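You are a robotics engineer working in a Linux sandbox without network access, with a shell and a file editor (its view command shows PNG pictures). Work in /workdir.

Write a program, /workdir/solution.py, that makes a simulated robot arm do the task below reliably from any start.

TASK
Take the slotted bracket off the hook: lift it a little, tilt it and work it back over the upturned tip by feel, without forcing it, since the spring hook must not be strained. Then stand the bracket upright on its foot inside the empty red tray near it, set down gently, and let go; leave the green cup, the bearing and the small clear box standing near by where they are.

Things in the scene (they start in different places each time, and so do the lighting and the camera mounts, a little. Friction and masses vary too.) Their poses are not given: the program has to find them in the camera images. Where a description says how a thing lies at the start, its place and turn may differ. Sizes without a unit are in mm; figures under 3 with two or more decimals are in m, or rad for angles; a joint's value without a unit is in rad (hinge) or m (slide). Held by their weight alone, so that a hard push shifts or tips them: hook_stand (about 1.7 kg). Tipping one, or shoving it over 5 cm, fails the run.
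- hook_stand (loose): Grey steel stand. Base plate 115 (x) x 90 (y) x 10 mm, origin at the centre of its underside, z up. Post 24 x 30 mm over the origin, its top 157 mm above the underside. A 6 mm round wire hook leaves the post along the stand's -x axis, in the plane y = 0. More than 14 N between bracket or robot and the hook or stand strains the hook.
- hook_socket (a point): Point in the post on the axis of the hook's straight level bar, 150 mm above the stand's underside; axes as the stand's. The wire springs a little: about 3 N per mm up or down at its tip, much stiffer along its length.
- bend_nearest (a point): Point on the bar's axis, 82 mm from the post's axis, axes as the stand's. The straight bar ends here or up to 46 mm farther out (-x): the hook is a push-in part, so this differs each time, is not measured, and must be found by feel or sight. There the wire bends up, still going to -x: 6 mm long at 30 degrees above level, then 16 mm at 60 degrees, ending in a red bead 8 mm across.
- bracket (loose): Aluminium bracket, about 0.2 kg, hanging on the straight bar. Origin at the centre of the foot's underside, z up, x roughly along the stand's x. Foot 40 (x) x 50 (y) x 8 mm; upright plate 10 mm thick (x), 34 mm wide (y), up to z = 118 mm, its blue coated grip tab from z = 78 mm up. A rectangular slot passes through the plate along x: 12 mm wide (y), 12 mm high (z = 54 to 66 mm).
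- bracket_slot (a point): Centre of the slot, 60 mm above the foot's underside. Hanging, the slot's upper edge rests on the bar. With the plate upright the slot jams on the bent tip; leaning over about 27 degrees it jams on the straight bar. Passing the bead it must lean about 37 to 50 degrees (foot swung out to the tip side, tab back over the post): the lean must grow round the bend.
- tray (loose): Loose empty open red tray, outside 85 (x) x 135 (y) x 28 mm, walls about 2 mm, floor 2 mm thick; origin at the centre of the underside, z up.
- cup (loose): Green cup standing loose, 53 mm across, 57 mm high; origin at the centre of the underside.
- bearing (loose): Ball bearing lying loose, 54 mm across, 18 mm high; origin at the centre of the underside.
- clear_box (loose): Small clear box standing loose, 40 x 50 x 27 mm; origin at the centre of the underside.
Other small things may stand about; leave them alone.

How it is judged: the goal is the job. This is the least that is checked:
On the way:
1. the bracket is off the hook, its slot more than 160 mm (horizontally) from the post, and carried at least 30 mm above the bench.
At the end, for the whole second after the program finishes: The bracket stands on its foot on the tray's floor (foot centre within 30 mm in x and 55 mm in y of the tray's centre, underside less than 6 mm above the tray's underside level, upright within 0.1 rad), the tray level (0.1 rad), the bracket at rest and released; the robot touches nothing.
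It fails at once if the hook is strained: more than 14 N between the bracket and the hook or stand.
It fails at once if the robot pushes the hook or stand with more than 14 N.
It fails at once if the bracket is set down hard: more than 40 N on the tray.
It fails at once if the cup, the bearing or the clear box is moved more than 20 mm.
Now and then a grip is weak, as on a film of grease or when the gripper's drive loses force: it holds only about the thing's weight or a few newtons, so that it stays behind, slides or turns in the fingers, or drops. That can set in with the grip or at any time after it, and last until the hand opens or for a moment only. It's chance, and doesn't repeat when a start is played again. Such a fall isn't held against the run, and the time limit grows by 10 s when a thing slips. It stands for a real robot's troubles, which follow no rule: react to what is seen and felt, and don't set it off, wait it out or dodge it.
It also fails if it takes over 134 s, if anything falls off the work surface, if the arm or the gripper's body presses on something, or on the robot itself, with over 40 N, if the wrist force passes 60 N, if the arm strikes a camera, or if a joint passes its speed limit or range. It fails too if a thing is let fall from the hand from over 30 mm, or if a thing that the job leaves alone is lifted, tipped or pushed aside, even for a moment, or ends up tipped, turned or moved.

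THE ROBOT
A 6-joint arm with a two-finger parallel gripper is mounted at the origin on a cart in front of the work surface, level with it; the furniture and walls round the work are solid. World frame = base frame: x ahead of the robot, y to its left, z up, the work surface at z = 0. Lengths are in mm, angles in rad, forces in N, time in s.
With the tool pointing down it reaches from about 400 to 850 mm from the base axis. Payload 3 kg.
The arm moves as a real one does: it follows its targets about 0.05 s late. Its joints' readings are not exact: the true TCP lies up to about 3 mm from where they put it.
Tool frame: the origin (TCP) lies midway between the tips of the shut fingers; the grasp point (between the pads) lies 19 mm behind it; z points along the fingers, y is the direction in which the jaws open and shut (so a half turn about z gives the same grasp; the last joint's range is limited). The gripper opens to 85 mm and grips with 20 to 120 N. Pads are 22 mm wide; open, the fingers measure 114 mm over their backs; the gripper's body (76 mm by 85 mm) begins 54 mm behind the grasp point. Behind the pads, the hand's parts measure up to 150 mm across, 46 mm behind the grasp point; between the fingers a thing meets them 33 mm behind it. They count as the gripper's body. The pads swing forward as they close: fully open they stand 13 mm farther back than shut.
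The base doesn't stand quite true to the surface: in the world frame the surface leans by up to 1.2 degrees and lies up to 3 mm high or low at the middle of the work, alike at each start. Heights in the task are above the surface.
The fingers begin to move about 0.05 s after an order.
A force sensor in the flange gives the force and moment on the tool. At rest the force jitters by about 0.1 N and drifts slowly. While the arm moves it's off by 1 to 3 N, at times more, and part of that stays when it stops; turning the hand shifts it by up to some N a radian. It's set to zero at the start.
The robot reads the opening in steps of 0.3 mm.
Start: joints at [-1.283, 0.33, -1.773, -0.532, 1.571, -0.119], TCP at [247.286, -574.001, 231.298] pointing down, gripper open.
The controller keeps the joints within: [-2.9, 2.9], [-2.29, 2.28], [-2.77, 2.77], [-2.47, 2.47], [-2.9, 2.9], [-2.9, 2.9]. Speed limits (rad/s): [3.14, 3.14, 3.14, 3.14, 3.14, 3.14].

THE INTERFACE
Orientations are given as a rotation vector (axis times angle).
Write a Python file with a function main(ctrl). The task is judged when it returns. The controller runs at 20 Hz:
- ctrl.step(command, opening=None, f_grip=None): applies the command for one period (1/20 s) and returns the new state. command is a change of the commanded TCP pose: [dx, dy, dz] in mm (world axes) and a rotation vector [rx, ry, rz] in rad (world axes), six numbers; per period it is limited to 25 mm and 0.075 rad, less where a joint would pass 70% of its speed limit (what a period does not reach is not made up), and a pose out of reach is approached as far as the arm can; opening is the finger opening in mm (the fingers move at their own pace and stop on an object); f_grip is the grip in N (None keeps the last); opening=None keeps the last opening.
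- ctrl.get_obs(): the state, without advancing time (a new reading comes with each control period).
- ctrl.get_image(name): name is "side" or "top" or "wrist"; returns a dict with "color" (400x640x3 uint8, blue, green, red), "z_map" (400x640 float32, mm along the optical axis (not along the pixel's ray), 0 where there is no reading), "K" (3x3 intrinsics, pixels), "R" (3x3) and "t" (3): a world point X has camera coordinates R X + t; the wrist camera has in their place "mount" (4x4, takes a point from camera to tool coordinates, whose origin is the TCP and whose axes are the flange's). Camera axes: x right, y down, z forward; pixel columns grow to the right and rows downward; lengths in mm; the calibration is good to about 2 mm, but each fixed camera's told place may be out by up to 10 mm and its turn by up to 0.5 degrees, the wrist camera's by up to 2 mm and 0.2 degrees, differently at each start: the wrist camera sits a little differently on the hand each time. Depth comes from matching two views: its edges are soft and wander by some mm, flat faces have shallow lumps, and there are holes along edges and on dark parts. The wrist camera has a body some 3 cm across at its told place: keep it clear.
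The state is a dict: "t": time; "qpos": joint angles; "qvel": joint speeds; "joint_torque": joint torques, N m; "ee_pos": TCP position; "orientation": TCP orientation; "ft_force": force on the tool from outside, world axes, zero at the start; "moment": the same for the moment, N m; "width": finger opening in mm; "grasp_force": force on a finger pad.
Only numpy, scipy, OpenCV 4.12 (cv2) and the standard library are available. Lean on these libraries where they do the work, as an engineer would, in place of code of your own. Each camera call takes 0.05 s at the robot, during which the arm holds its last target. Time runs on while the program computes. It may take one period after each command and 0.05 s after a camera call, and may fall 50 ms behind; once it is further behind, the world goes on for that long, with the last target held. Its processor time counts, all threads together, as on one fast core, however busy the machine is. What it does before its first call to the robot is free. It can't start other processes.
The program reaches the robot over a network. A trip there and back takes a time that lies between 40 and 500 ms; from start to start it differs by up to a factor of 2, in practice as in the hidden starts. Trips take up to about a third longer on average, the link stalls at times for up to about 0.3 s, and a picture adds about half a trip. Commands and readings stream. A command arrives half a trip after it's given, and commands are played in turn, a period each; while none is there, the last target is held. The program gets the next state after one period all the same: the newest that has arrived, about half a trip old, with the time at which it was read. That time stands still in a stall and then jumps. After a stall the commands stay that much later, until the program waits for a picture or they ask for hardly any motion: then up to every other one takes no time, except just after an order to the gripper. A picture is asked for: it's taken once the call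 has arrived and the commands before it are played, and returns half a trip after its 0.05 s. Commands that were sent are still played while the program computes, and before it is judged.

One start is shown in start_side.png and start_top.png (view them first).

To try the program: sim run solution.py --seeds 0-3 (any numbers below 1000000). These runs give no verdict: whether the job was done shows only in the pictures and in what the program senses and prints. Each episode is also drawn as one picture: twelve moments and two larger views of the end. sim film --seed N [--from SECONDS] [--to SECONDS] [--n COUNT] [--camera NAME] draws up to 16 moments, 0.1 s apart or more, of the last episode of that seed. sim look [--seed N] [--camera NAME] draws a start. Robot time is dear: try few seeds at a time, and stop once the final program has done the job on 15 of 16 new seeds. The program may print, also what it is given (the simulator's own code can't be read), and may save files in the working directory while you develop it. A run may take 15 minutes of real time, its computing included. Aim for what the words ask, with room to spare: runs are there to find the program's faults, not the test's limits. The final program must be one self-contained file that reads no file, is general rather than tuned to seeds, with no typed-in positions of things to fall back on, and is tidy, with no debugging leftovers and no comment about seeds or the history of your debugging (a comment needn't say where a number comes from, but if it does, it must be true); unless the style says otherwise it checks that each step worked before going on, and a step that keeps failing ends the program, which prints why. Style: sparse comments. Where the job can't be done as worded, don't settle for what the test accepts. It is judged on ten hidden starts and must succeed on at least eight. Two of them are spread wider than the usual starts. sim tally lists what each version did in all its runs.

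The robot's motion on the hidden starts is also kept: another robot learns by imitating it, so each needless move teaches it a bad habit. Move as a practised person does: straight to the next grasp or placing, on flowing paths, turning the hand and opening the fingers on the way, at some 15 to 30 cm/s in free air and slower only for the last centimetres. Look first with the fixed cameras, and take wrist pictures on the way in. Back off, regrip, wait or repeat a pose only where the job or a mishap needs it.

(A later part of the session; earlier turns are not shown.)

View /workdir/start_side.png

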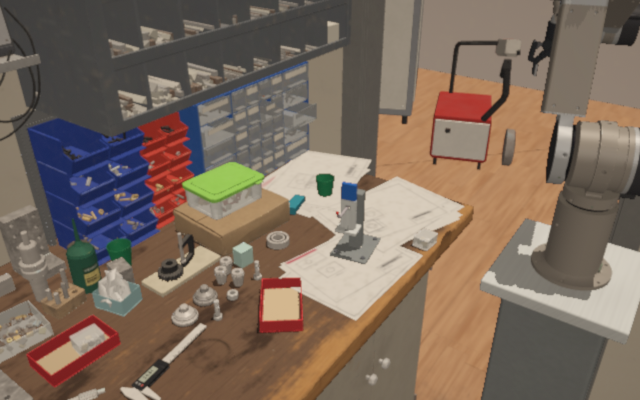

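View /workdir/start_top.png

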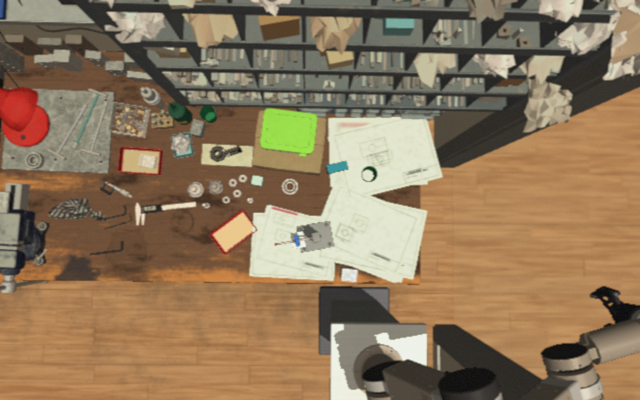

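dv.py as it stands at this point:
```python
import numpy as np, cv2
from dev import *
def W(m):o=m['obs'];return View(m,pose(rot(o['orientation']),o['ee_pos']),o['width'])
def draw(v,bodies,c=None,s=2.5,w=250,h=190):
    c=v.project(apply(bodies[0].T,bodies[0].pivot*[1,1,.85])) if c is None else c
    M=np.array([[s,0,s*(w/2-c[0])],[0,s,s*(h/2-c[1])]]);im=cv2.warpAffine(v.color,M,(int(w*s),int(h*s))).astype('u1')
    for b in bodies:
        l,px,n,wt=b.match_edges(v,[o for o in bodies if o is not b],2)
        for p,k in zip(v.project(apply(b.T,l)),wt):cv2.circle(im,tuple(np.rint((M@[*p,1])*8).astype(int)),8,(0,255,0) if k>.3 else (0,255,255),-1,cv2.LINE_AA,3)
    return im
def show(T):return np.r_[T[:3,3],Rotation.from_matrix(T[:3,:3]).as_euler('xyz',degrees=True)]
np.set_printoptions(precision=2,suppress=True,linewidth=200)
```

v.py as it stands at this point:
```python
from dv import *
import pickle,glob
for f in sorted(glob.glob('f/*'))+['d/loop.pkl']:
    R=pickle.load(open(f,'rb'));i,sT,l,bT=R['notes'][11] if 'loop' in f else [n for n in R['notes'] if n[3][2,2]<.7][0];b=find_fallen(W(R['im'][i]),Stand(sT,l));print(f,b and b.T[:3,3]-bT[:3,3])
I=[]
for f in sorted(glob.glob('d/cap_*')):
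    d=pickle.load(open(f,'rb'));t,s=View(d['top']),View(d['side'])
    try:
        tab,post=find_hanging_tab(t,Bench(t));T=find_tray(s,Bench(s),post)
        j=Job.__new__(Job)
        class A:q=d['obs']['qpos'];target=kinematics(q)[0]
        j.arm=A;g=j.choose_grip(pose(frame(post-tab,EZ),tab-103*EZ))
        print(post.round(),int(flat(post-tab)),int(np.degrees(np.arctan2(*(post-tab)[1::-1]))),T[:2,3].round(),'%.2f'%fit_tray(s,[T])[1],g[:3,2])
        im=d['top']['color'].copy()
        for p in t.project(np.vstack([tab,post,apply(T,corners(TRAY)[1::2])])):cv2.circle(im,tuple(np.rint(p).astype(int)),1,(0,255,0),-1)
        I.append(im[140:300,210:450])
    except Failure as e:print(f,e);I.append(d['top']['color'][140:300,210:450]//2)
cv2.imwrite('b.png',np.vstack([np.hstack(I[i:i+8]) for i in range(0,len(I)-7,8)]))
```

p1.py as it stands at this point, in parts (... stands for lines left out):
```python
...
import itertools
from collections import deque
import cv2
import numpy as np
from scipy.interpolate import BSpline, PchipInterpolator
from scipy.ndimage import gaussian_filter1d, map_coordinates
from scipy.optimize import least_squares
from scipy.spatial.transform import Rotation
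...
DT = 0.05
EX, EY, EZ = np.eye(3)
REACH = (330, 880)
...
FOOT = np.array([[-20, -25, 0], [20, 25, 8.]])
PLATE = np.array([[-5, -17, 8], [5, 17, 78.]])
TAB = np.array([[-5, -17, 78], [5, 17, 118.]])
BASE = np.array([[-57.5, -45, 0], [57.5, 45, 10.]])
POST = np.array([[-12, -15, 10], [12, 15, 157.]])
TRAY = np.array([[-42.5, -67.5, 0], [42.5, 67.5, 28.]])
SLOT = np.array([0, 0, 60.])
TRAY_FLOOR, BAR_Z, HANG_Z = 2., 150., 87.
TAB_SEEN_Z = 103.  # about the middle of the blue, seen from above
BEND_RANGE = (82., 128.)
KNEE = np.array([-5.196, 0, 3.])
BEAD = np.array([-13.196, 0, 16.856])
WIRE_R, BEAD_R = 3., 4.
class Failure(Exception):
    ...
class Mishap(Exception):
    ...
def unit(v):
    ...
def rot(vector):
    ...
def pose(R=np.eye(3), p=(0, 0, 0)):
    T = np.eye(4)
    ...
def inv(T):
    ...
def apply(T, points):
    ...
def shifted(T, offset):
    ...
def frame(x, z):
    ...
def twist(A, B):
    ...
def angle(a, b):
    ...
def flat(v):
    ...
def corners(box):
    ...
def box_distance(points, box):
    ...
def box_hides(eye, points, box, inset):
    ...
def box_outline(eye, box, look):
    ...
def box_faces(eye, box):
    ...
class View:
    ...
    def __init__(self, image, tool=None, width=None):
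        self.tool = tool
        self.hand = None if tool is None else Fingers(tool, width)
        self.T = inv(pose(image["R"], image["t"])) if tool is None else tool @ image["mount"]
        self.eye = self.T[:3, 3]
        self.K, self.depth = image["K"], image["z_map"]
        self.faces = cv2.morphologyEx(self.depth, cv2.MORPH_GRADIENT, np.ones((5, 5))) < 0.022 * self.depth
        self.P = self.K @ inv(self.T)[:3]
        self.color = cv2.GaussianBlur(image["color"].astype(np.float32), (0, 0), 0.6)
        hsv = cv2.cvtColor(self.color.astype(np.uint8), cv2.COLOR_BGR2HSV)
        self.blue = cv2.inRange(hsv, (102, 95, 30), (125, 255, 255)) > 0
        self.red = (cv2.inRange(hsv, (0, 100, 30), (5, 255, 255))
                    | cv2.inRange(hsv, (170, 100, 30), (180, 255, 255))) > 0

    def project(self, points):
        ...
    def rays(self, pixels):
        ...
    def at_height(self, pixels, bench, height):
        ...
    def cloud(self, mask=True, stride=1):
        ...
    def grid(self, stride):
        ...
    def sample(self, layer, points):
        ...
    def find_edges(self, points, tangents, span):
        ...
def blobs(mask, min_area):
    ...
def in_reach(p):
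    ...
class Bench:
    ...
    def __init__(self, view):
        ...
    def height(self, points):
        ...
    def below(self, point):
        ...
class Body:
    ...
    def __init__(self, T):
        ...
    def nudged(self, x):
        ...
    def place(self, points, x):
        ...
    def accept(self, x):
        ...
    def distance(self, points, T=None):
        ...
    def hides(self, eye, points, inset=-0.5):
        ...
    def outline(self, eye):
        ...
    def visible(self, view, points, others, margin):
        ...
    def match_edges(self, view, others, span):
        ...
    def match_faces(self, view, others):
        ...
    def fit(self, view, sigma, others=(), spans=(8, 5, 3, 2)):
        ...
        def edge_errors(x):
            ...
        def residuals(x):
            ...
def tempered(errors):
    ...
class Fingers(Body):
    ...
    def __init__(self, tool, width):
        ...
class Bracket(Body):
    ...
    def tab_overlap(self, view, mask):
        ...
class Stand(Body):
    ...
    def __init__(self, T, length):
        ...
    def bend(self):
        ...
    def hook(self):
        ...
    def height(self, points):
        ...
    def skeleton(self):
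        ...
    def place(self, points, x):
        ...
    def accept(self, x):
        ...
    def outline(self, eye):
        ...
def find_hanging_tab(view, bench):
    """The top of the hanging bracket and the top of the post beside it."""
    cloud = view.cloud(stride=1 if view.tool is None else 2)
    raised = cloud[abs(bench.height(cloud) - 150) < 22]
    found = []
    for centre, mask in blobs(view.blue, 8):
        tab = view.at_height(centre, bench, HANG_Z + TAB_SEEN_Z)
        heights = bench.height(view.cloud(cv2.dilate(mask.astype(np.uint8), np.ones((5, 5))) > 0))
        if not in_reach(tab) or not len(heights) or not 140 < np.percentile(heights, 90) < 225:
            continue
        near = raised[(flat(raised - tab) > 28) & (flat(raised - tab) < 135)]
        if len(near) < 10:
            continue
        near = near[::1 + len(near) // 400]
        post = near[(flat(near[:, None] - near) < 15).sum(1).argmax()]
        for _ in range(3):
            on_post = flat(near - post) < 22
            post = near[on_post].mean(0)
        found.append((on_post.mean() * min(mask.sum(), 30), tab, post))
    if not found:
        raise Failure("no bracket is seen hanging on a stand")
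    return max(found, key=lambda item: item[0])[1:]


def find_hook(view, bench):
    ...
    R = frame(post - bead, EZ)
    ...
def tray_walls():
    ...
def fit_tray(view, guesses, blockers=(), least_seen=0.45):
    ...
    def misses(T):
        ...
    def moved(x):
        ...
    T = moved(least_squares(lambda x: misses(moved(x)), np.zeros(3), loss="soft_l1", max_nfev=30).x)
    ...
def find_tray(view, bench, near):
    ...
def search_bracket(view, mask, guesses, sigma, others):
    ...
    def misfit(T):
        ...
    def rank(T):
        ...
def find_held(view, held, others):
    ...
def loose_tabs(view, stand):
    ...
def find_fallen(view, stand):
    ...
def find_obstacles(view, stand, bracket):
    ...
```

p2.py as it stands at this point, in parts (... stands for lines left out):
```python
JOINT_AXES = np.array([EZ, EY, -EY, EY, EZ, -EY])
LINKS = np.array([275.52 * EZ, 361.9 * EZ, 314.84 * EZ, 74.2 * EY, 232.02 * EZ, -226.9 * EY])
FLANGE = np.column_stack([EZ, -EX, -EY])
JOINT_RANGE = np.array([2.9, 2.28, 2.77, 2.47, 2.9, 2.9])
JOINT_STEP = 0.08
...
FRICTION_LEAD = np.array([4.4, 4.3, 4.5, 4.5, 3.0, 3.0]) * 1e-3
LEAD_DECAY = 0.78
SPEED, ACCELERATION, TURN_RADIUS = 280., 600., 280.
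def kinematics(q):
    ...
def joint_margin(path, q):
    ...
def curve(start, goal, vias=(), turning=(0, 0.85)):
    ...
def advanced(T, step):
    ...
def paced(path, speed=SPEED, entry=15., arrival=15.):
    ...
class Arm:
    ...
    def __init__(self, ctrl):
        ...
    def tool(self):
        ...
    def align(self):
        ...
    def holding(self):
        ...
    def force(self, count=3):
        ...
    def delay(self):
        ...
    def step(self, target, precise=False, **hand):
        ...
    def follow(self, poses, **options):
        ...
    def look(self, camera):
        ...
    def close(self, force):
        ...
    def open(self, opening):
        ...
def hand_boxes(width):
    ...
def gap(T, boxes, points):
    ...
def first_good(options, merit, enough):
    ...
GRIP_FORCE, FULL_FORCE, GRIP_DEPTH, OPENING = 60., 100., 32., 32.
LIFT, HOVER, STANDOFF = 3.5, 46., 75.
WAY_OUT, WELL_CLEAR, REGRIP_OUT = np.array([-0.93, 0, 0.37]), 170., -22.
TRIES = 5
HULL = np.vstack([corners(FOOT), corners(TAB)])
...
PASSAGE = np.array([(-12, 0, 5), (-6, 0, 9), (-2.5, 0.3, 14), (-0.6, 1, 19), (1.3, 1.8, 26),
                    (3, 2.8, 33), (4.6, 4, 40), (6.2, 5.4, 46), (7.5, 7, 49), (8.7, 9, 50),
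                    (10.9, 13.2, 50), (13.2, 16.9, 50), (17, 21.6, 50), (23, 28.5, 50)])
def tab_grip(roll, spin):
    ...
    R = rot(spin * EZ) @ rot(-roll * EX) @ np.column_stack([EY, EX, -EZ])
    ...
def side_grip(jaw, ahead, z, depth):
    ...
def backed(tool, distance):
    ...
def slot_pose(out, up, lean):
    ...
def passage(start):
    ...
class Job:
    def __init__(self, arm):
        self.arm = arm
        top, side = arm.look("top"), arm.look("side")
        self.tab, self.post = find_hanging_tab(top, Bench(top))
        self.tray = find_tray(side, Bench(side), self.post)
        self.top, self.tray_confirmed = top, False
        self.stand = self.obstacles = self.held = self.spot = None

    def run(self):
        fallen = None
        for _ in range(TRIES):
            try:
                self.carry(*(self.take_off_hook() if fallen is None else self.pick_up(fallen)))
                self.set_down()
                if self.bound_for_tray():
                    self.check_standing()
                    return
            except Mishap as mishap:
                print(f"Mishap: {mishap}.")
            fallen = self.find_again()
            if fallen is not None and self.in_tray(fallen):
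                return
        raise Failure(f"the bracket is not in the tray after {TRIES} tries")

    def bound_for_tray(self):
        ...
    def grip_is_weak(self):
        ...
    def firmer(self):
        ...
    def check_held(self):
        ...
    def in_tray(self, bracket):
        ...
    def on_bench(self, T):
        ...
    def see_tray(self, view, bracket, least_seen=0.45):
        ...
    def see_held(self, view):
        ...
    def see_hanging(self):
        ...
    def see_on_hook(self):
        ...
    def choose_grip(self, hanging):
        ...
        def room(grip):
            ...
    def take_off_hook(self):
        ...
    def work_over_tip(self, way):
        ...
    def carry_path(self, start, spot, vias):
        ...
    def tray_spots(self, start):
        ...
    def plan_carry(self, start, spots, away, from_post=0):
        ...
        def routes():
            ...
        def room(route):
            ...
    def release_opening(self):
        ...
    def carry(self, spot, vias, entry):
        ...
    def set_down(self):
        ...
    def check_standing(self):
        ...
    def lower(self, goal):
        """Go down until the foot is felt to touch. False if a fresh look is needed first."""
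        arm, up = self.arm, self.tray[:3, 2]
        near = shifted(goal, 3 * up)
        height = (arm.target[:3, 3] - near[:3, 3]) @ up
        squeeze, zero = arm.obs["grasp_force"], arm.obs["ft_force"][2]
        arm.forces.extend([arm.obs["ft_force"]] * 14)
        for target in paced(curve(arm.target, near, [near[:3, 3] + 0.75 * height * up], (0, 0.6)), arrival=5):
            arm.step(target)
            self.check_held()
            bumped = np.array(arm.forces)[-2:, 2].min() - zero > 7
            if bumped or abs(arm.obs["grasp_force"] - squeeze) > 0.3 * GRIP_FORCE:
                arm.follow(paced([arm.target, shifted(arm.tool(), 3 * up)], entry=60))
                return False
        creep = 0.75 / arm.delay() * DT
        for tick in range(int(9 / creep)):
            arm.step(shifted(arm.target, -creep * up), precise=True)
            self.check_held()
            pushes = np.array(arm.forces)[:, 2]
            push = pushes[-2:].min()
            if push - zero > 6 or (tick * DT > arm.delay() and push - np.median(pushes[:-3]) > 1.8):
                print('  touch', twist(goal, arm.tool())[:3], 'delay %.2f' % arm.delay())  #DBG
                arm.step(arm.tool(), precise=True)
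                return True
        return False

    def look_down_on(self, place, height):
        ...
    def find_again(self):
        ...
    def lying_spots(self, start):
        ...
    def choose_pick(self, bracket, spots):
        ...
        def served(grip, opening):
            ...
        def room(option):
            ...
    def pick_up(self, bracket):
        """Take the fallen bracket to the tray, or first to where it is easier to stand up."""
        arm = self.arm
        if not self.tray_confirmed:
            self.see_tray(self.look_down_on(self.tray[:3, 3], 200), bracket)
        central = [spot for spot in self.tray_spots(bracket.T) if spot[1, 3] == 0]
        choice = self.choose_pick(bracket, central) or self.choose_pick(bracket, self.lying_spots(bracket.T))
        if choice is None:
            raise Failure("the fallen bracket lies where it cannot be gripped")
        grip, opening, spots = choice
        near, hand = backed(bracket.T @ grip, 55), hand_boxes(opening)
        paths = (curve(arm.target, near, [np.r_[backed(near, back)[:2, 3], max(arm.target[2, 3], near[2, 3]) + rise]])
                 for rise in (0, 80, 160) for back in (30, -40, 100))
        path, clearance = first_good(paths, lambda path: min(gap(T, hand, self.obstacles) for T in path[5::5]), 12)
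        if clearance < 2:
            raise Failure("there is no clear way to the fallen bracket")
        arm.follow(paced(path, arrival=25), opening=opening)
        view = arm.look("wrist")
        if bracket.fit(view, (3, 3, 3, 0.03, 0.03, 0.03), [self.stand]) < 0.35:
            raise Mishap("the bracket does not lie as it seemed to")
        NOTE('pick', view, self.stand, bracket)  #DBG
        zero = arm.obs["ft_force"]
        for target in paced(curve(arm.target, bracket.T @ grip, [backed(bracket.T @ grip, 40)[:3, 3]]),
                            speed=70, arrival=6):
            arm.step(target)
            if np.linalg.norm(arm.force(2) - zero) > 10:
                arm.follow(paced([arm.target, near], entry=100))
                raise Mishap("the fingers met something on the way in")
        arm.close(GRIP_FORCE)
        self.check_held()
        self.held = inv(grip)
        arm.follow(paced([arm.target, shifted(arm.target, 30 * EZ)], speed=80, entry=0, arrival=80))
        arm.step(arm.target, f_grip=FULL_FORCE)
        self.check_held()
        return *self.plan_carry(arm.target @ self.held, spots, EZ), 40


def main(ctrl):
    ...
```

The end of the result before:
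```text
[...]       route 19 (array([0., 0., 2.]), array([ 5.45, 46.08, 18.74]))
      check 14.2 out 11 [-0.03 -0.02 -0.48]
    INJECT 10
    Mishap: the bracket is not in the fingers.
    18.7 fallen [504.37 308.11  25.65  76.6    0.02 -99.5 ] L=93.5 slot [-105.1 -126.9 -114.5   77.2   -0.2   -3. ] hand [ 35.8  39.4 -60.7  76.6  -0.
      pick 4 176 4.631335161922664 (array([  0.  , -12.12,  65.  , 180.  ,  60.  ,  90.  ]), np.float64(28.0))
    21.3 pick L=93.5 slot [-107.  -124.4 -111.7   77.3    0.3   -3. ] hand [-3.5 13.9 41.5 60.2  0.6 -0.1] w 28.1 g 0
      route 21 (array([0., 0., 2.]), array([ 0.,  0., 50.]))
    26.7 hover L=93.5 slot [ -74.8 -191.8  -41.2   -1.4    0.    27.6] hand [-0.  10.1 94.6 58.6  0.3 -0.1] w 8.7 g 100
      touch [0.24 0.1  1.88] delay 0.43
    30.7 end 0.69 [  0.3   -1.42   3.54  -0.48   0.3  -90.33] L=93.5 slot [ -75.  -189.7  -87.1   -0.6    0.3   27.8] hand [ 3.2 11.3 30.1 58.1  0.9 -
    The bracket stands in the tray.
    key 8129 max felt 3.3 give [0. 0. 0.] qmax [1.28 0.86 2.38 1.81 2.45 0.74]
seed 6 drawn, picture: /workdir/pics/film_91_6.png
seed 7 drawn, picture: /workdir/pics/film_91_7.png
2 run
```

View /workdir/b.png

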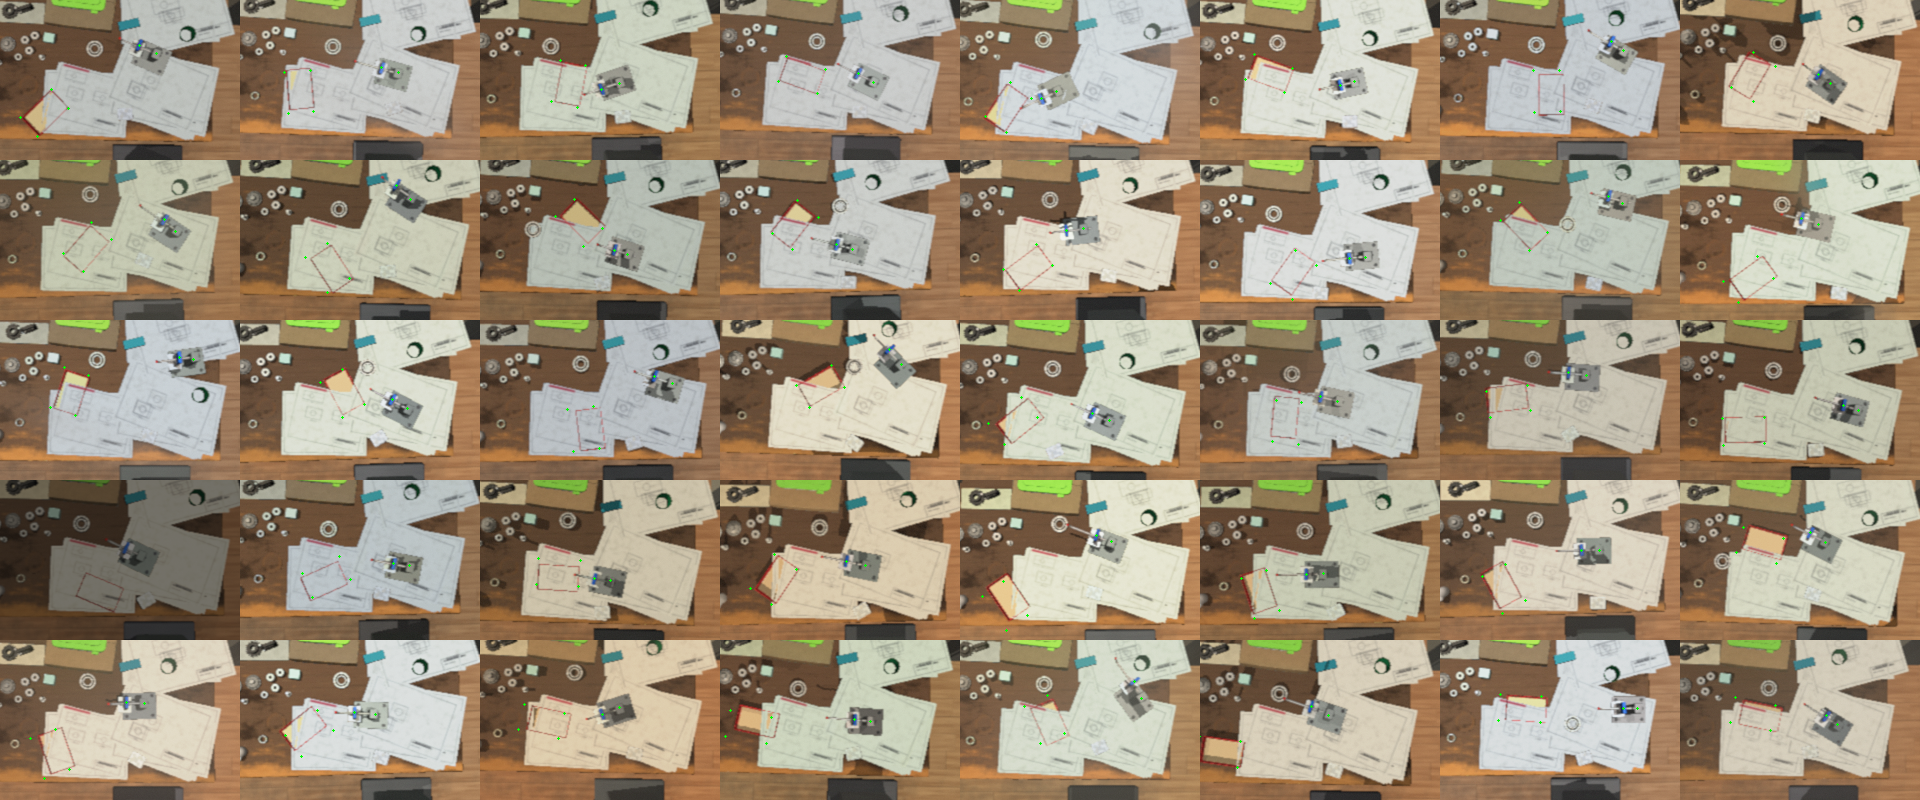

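```bash
cd /workdir; cat > v.py <<'E'
from dv import *
import pickle,glob
for f in sorted(glob.glob('d/cap_*')):
    d=pickle.load(open(f,'rb'));v=View(d['top']);b=Bench(v);cl=v.cloud();ra=cl[abs(b.height(cl)-150)<22];hsv=cv2.cvtColor(v.color.astype('u1'),cv2.COLOR_BGR2HSV)
    for c,m in blobs(v.blue,2):
        tab=v.at_height(c,b,190)
        if flat(tab)<700:
            h=b.height(v.cloud(cv2.dilate(m.astype('u1'),np.ones((5,5)))>0));print(f[6:],m.sum(),np.median(hsv[m],0),len(h),np.percentile(h,(90,100)).round(),((flat(ra-tab)>28)&(flat(ra-tab)<135)).sum())
for f in sorted(glob.glob('d/r_*')):
    R=pickle.load(open(f,'rb'));i,sT,l,bT=R['notes'][0];v=W(R['im'][i]);s=Stand(sT,l);r=v.cloud(v.red);hsv=cv2.cvtColor(v.color.astype('u1'),cv2.COLOR_BGR2HSV);b=v.cloud(v.blue)
    print(f,(np.linalg.norm(r-apply(s.hook(),BEAD),axis=1)<12).sum(),(abs(s.height(b)-205)<6).sum(),np.percentile(hsv[v.blue&(v.depth<260)],15,0))
E
python3 v.py
```

```text
10503.pkl 40 [110.  155.5 155. ] 53 [164. 182.] 48
11882.pkl 36 [110.  128.  197.5] 66 [176. 184.] 36
12105.pkl 39 [109. 156. 155.] 45 [172. 177.] 48
12823.pkl 33 [110. 137. 189.] 84 [167. 182.] 38
1293.pkl 37 [110. 139. 206.] 66 [180. 186.] 40
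1378.pkl 41 [110. 156. 206.] 103 [173. 180.] 27
14903.pkl 48 [109.  156.  192.5] 85 [172. 181.] 64
17242.pkl 44 [110.  158.  162.5] 112 [174. 186.] 43
18879.pkl 34 [110. 128. 167.] 51 [180. 184.] 43
20135.pkl 35 [109. 153. 172.] 31 [168. 178.] 47
20958.pkl 33 [109. 156. 153.] 60 [176. 183.] 47
21538.pkl 36 [109. 149. 186.] 77 [174. 181.] 46
26379.pkl 31 [109. 136. 189.] 81 [170. 183.] 51
29041.pkl 49 [109. 154. 198.] 74 [179. 190.] 51
29354.pkl 37 [110. 137. 174.] 49 [180. 183.] 32
31474.pkl 30 [109.  135.  190.5] 42 [148. 175.] 48
32648.pkl 62 [109.  164.5 185.5] 98 [180. 187.] 47
33139.pkl 46 [109.  157.5 184. ] 75 [182. 186.] 36
35322.pkl 49 [110. 160. 163.] 118 [170. 182.] 47
35565.pkl 35 [110. 156. 173.] 75 [163. 173.] 40
3721.pkl 37 [110. 147. 186.] 89 [172. 182.] 48
42009.pkl 29 [110. 141. 177.] 27 [143. 153.] 35
43122.pkl 31 [110. 136. 155.] 64 [171. 178.] 43
44.pkl 55 [109. 159. 133.] 75 [182. 191.] 56
44022.pkl 35 [110. 145. 193.] 46 [126. 168.] 56
44449.pkl 45 [108. 148. 167.] 68 [177. 187.] 48
4660.pkl 32 [109.5 150.  157. ] 51 [147. 161.] 39
48553.pkl 30 [109.5 150.5 152.5] 70 [171. 178.] 42
50152.pkl 30 [109.5 143.  179. ] 82 [168. 174.] 46
61467.pkl 29 [109. 145. 159.] 59 [163. 175.] 24
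65262.pkl 36 [110.  133.5 173.5] 64 [179. 183.] 40
6638.pkl 32 [110.  135.  184.5] 61 [165. 170.] 31
6665.pkl 32 [111. 120. 188.] 52 [173. 182.] 31
73043.pkl 33 [109. 138. 205.] 67 [172. 182.] 39
7307.pkl 27 [110. 133. 157.] 71 [171. 179.] 32
83901.pkl 36 [109.  157.5 151.5] 63 [183. 189.] 53
86279.pkl 24 [109. 120. 196.] 74 [164. 171.] 47
90079.pkl 35 [109. 149. 160.] 62 [154. 181.] 30
96472.pkl 63 [109. 167. 186.] 113 [173. 182.] 41
99929.pkl 32 [111.  134.5 158. ] 67 [177. 184.] 50
d/r_13088.pkl 57 665 [107. 204.  76.]
d/r_23339.pkl 56 557 [106.   197.75  73.  ]
d/r_23653.pkl 49 471 [107.   193.75 116.  ]
d/r_2636.pkl 56 547 [107.  203.2  67. ]
d/r_29064.pkl 50 613 [106. 197.  66.]
d/r_30163.pkl 45 587 [107. 185.  67.]
d/r_36115.pkl 51 585 [107. 196.  57.]
d/r_37027.pkl 48 562 [109.  99.  97.]
d/r_38343.pkl 51 591 [109. 121.  81.]
d/r_40447.pkl 55 691 [107. 203.  70.]
d/r_40614.pkl 46 555 [111. 117.  99.]
d/r_41702.pkl 44 568 [110. 111.  96.]
d/r_45037.pkl 53 573 [108. 201.  75.]
d/r_46978.pkl 33 515 [108. 104.  76.]
d/r_50113.pkl 40 572 [110.  119.5  91. ]
d/r_8129.pkl 51 579 [108. 204.  56.]
```

```bash
cd /workdir; python3 - <<'E'
def rep(a,b):
    global s
    assert a in s,a
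    s=s.replace(a,b)
s=open('p1.py').read()
rep('''        heights = bench.height(view.cloud(cv2.dilate(mask.astype(np.uint8), np.ones((5, 5))) > 0))
        if not in_reach(tab) or not len(heights) or not 140 < np.percentile(heights, 90) < 225:
''','''        if not in_reach(tab):
            continue
        heights = bench.height(view.cloud(cv2.dilate(mask.astype(np.uint8), np.ones((9, 9))) > 0))
        if not len(heights) or heights.max() < 80 or np.median(heights) > 225:
''')
rep("found.append((on_post.mean() * min(mask.sum(), 30), tab, post))","found.append((on_post.mean() * min(mask.sum(), 20) * min(heights.max(), 170), tab, post))")
rep("        if len(near) < 10:\n","        if len(near) < 6:\n")
rep("(102, 95, 30)","(102, 80, 25)");rep("(0, 100, 30)","(0, 90, 30)");rep("(170, 100, 30)","(170, 90, 30)")
open('p1.py','w').write(s)
s=open('p2.py').read()
rep('''        top, side = arm.look("top"), arm.look("side")
        self.tab, self.post = find_hanging_tab(top, Bench(top))
        self.tray = find_tray(side, Bench(side), self.post)
        self.top, self.tray_confirmed = top, False
''','''        self.top, (self.tab, self.post) = self.survey("top", find_hanging_tab)
        _, self.tray = self.survey("side", find_tray, self.post)
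        self.tray_confirmed = False
        self.creep_from = 3.
''')
rep('''    def run(self):''','''    def survey(self, camera, find, *hints):
        for tries_left in (2, 1, 0):
            view = self.arm.look(camera)
            try:
                return view, find(view, Bench(view), *hints)
            except Failure:
                if not tries_left:
                    raise

    def run(self):''')
rep("near = shifted(goal, 3 * up)","near = shifted(goal, self.creep_from * up)");rep("int(9 / creep)","int((self.creep_from + 6) / creep)")
rep("        grip, opening, spots = choice\n","        grip, opening, spots = choice\n        self.creep_from = 7.  # a slanted grip hides the foot, so its height is less sure\n")
open('p2.py','w').write(s)
E
cat p1.py p2.py p3.py > dev.py; cat p1.py p2.py | grep -v '#DBG' > solution.py
cat > v.py <<'E'
from dv import *
import pickle,glob
D=[]
for f in sorted(glob.glob('d/cap_*')):
    d=pickle.load(open(f,'rb'));t,s=View(d['top']),View(d['side'])
    tab,post=find_hanging_tab(t,Bench(t));T=find_tray(s,Bench(s),post);D.append([*post,flat(tab-post),*T[:2,3],fit_tray(s,[T])[1]])
print(np.min(D,0),np.max(D,0))
for f in sorted(glob.glob('d/r_*')):
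    R=pickle.load(open(f,'rb'));i,sT,l,bT=R['notes'][0];v=W(R['im'][i]);s,b=find_hook(v,Bench(v));print(round(s.length-l,1),round(abs(b.T-bT).max(),1),end=' | ')
E
python3 v.py; echo; wc -l solution.py; awk 'length>115' solution.py; sed -n '/^class Job/,/def look_down_on/p' solution.py
```

```text
[409.74 -76.42 141.05  44.12 349.85 220.4    0.02] [596.16 242.56 162.34  60.95 542.67 481.47   0.72]
0.0 0.0 | 0.0 0.0 | 0.0 0.0 | 0.0 0.1 | 0.0 0.0 | 0.0 0.0 | 0.0 0.0 | 0.0 0.0 | 0.0 0.1 | 0.0 0.0 | 0.0 0.0 | 0.0 0.0 | -0.0 0.1 | 0.0 0.0 | 0.0 0.0 | -0.0 0.0 | 
1256 solution.py
        paths = (curve(arm.target, shifted(goal, extra * EZ), [rise + over * EZ, goal[:3, 3] + over * EZ], (0.1, 1))
        for dx, dy, turn in itertools.product(range(-75, 201, 25), range(-400, 301, 25), (0, 0.6, -0.6, 1.2, -1.2)):
        paths = (curve(arm.target, near, [np.r_[backed(near, back)[:2, 3], max(arm.target[2, 3], near[2, 3]) + rise]])
class Job:
    def __init__(self, arm):
        self.arm = arm
        self.top, (self.tab, self.post) = self.survey("top", find_hanging_tab)
        _, self.tray = self.survey("side", find_tray, self.post)
        self.tray_confirmed = False
        self.creep_from = 3.
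        self.stand = self.obstacles = self.held = self.spot = None

    def survey(self, camera, find, *hints):
        for tries_left in (2, 1, 0):
            view = self.arm.look(camera)
            try:
                return view, find(view, Bench(view), *hints)
            except Failure:
                if not tries_left:
                    raise

    def run(self):
        fallen = None
        for _ in range(TRIES):
            try:
                self.carry(*(self.take_off_hook() if fallen is None else self.pick_up(fallen)))
                self.set_down()
                if self.bound_for_tray():
                    self.check_standing()
                    return
            except Mishap as mishap:
                print(f"Mishap: {mishap}.")
            fallen = self.find_again()
            if fallen is not None and self.in_tray(fallen):
                return
        raise Failure(f"the bracket is not in the tray after {TRIES} tries")

    def bound_for_tray(self):
        return self.spot[2, 2] > 0.9

    def grip_is_weak(self):
        return self.arm.obs["grasp_force"] < 0.88 * GRIP_FORCE

    def firmer(self):
        return FULL_FORCE if self.grip_is_weak() else None

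    def check_held(self):
        if not self.arm.holding():
            raise Mishap("the bracket is not in the fingers")

    def in_tray(self, bracket):
        T = inv(self.tray) @ bracket.T
        return (abs(T[:3, 3]) < (24, 49, 7)).all() and angle(T[:3, 2], EZ) < 0.07

    def on_bench(self, T):
        up = self.stand.T[:3, 2]
        return pose(frame(T[:3, 0], up), T[:3, 3] - self.stand.height(T[:3, 3]) * up)

    def see_tray(self, view, bracket, least_seen=0.45):
        guesses = [self.tray @ pose(rot(turn * EZ), (x, y, 0)) for turn in np.linspace(-0.3, 0.3, 7)
                   for x, y in itertools.product(range(-32, 33, 8), repeat=2)]
        tray, miss = fit_tray(view, guesses, [view.hand, bracket, self.stand], least_seen)
        if miss < 1.5:
            self.tray, self.tray_confirmed = tray, True

    def see_held(self, view):
        """Update the bracket's pose in the hand. Returns the camera's offset along the jaws."""
        seen = inv(view.tool) @ find_held(view, self.held, [self.stand]).T
        offset = apply(seen, Bracket.pivot)[1]
        self.held = shifted(seen, -offset * EY)
        return offset * view.tool[:3, 1]

    def see_hanging(self):
        arm = self.arm
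        for sidestep in ((-25, 20, -10), (0, -45, 0), None):
            view = arm.look("wrist")
            try:
                self.stand, bracket = find_hook(view, Bench(view))
                break
            except Failure:
                if sidestep is None:
                    raise
                arm.follow(paced([arm.target, arm.target @ pose(p=sidestep)]))
        self.obstacles = find_obstacles(view, self.stand, bracket)
        self.tray = self.on_bench(self.tray)
        self.see_tray(view, bracket)
        return bracket

    def see_on_hook(self):
        """Measure bracket and hook in one picture. Returns the slot's place from the bend."""
        view = self.arm.look("wrist")
        self.check_held()
        offset = self.see_held(view)
        bracket = Bracket(shifted(view.tool @ self.held, offset))
        if self.stand.fit(view, (2, 2, 2, 0.003, 0.003, 0.005, 0.5), [bracket], (6, 3, 2)) < 0.4:
            raise Failure("the hook is not where it was")
        self.stand.T = shifted(self.stand.T, -offset)
        return apply(inv(self.stand.hook()) @ view.tool @ self.held, SLOT)

    def choose_grip(self, hanging):
        """The plainest grip on the tab that leaves the joints room for the lean."""
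        def room(grip):
            leaning = hanging @ pose(p=SLOT) @ slot_pose(40, 10, np.radians(50)) @ pose(p=-SLOT)
            return joint_margin(curve(self.arm.target, hanging @ grip)[15::15] + [leaning @ grip], self.arm.q)

        grips = (tab_grip(roll, spin) for spin in (0, np.pi) for roll in (0, 0.2, -0.2, 0.4, -0.4))
        grip, margin = first_good(grips, room, 0.2)
        if margin < 0.04:
            raise Failure("the hook is out of the arm's range")
        return grip

    def take_off_hook(self):
        arm = self.arm
        hanging = pose(frame(self.post - self.tab, EZ), self.tab - TAB_SEEN_Z * EZ)
        grip = self.choose_grip(hanging)
        over = backed(hanging @ grip, STANDOFF + 10)
        ends = np.array([arm.target[:3, 3], over[:3, 3]])
        round_base = np.r_[unit(ends[:, :2].sum(0)) * flat(ends).mean(), ends[:, 2].max() + 15]
        arm.follow(paced(curve(arm.target, over, [round_base]), arrival=25), opening=OPENING)

        bracket = self.see_hanging()
        rest = apply(inv(self.stand.hook()) @ bracket.T, SLOT)[2]
        goal = bracket.T @ grip
        arm.follow(paced(curve(arm.target, goal, [backed(goal, d)[:3, 3] for d in (60, 35)], (0, 0.5))))

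        for _ in range(TRIES):
            arm.close(GRIP_FORCE)
            self.check_held()
            self.held = inv(grip)
            arm.follow(paced([arm.target, shifted(arm.target, LIFT * EZ)], speed=8), precise=True)
            slot = self.see_on_hook()
            if self.grip_is_weak() or slot[2] - rest < 1.5:
                print("The bracket did not come up firmly; gripping again.")
            else:
                way = passage(-slot[0])
                free = self.stand.hook() @ slot_pose(*way[-1]) @ pose(p=-SLOT)
                route = self.plan_carry(free, self.tray_spots(free), self.stand.T[:3, :3] @ WAY_OUT, WELL_CLEAR)
                if self.work_over_tip(way):
                    return *route, 25
                slot = self.see_on_hook()
            drop = np.clip(slot[2] - rest - 0.5, 0.01, LIFT)
            arm.follow(paced([arm.target, shifted(arm.target, -drop * EZ)], speed=6), precise=True)
            arm.open(OPENING)
            goal = self.stand.hook() @ pose(p=np.array([slot[0], slot[1], rest]) - SLOT) @ grip
            arm.follow(paced([arm.target, goal], speed=20, entry=0, arrival=1), precise=True)
        raise Failure("the bracket keeps slipping or jamming on the hook")

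    def work_over_tip(self, way):
        """Follow the passage, yielding to the wire. On trouble, return to the bar and say False."""
        arm, hook, held = self.arm, self.stand.hook(), self.held
        to_tool = pose(p=-SLOT) @ inv(held)
        misfit = twist(slot_pose(*way[0]), inv(hook) @ arm.target @ inv(to_tool))
        along, last = PchipInterpolator(np.arange(len(way)), way), len(way) - 1
        zero = arm.obs["ft_force"]
        arm.forces.extend([zero] * 10)
        give, progress, rate, usual_support, trouble = np.zeros(3), 0., 1., 0., None
        for tick in range(2 * last + 400):
            out, up, lean = along(progress)
            slot = slot_pose(out, up, lean)
            force = (arm.force() - zero) @ hook[:3, :3]
            across = force - (force @ slot[:3, 0]) * slot[:3, 0]
            # The sensor's zero wanders as the hand turns, so the limits widen with the lean.
            excess = np.clip(np.linalg.norm(across) - 1.5 - 1.5 * lean, 0, 5)
            give = np.clip(give + 0.2 / arm.delay() * DT * excess * unit(across), -4, 4)
            load = np.linalg.norm(force) - 2 * lean
            rate = min(rate + 0.15, np.interp(load, (4, 7, 8.5), (1, 0, -1)))
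            slot = shifted(advanced(slot, misfit * max(0, 1 - tick / 12)), give)
            arm.step(hook @ slot @ to_tool, precise=True, f_grip=self.firmer() if out > -BEAD[0] else None)
            self.check_held()

            if trouble:
                if out <= REGRIP_OUT or progress == 0:
                    upright = hook @ pose(p=slot[:3, 3]) @ to_tool
                    arm.follow(paced([arm.target, upright], speed=50), precise=True)
                    print(f"The bracket {trouble} on the hook; gripping again.")
                    return False
            elif progress == last:
                return True
            elif out < -BEAD[0]:
                # A wire that starts to bear the weight is the sign of a slip.
                support = (arm.force(8) - zero) @ hook[:3, :3] @ slot[:3, 2]
                usual_support += (support - usual_support) * DT / 2.5
                if self.grip_is_weak():
                    trouble = "came loose"
                elif tick > last + 200:
                    trouble = "jammed"
                elif support - usual_support > 1.4:
                    usual_support = support
                    self.see_held(arm.look("wrist"))
                    if np.linalg.norm(apply(self.held, SLOT) - apply(held, SLOT)) > 1.5:
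                        trouble = "slipped"
                if trouble:
                    rate = 0.
            progress = np.clip(progress + (-rate if trouble else rate), 0, last)
        raise Failure("the bracket is stuck on the hook")

    def carry_path(self, start, spot, vias):
        end = self.tray @ shifted(spot, HOVER * EZ)
        slots = curve(start @ pose(p=SLOT), end @ pose(p=SLOT), vias, (0.08, 0.9))
        to_tool = pose(p=-SLOT) @ inv(self.held)
        return [T @ to_tool for T in slots]

    def tray_spots(self, start):
        """Places on the tray's floor, square to its walls, the handiest first."""
        spots = [pose(rot(k * np.pi / 2 * EZ), (0, y, TRAY_FLOOR)) for k in range(4) for y in (0, -20, 20)]
        return sorted(spots, key=lambda T: np.linalg.norm(twist(start, self.tray @ T)[3:]) + abs(T[1, 3]) / 50)

    def plan_carry(self, start, spots, away, from_post=0):
        """One of the spots, and via points for the slot that keep clear of everything."""
        slot = apply(start, SLOT)
        middle = (slot + self.tray[:3, 3]) / 2
        points = self.obstacles[flat(self.obstacles - middle) < flat(slot - middle) + 170]
        hand, load = hand_boxes(self.release_opening()), np.array(Bracket.boxes)
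        with_walls = np.vstack([points, apply(self.tray, tray_walls())])

        def routes():
            for spot in spots:
                hover = apply(self.tray @ spot, SLOT) + HOVER * EZ
                for reach, rise in ((50, 0), (85, 0), (125, 0), (85, 60), (125, 130)):
                    leave = slot + reach * away + rise * EZ / 2
                    above = np.r_[hover[:2], max(leave[2] - 25 + rise / 2, hover[2] + 35)]
                    yield spot, [leave, above]

        def room(route):
            path = self.carry_path(start, *route)[4::4]
            slots = np.array([apply(T @ self.held, SLOT) for T in path])
            if flat(slots - self.stand.T[:3, 3]).max() < from_post or joint_margin(path[::2], self.arm.q) < 0.02:
                return -np.inf
            leaving = np.maximum(0, 18 - 0.3 * np.linalg.norm(slots - slot, axis=1))
            return min(allowance + min(gap(T, hand, points), gap(T @ self.held, load, with_walls),
                                       self.stand.height(apply(T @ self.held, HULL)).min())
                       for T, allowance in zip(path, leaving))

        route, clearance = first_good(routes(), room, 16)
        if clearance < 5:
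            raise Failure("there is no clear way to the tray")
        return route

    def release_opening(self):
        return abs(self.held[1, :3]) @ np.ptp(TAB, axis=0) + 22

    def carry(self, spot, vias, entry):
        self.spot = spot
        path = self.carry_path(self.arm.target @ self.held, spot, vias)
        for target in paced(path, speed=240, entry=entry, arrival=25):
            self.arm.step(target, f_grip=self.firmer())
            self.check_held()

    def set_down(self):
        arm = self.arm
        for _ in range(TRIES):
            view = arm.look("wrist")
            self.check_held()
            offset = self.see_held(view)
            bracket = Bracket(shifted(view.tool @ self.held, offset))
            if self.bound_for_tray():
                self.see_tray(view, bracket, 0.45 if self.tray_confirmed else 0.2)
                if not self.tray_confirmed:
                    raise Failure("the tray is not under the bracket")
            if self.lower(shifted(self.tray @ self.spot @ inv(self.held), -offset)):
                break
        else:
            raise Failure("the bracket is not felt to come to rest")
        arm.open(self.release_opening())
        arm.follow(paced([arm.target, backed(arm.target, 65)], arrival=30))

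    def check_standing(self):
        view = self.arm.look("wrist")
        bracket = Bracket(self.tray @ self.spot)
        share = bracket.fit(view, (4, 4, 2, 0.03, 0.03, 0.1), [self.stand])
        if share < 0.45 or not self.in_tray(bracket):
            raise Mishap("the bracket is not standing where it was put")

    def lower(self, goal):
        """Go down until the foot is felt to touch. False if a fresh look is needed first."""
        arm, up = self.arm, self.tray[:3, 2]
        near = shifted(goal, self.creep_from * up)
        height = (arm.target[:3, 3] - near[:3, 3]) @ up
        squeeze, zero = arm.obs["grasp_force"], arm.obs["ft_force"][2]
        arm.forces.extend([arm.obs["ft_force"]] * 14)
        for target in paced(curve(arm.target, near, [near[:3, 3] + 0.75 * height * up], (0, 0.6)), arrival=5):
            arm.step(target)
            self.check_held()
            bumped = np.array(arm.forces)[-2:, 2].min() - zero > 7
            if bumped or abs(arm.obs["grasp_force"] - squeeze) > 0.3 * GRIP_FORCE:
                arm.follow(paced([arm.target, shifted(arm.tool(), 3 * up)], entry=60))
                return False
        creep = 0.75 / arm.delay() * DT
        for tick in range(int((self.creep_from + 6) / creep)):
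            arm.step(shifted(arm.target, -creep * up), precise=True)
            self.check_held()
            pushes = np.array(arm.forces)[:, 2]
            push = pushes[-2:].min()
            if push - zero > 6 or (tick * DT > arm.delay() and push - np.median(pushes[:-3]) > 1.8):
                arm.step(arm.tool(), precise=True)
                return True
        return False

    def look_down_on(self, place, height):
```

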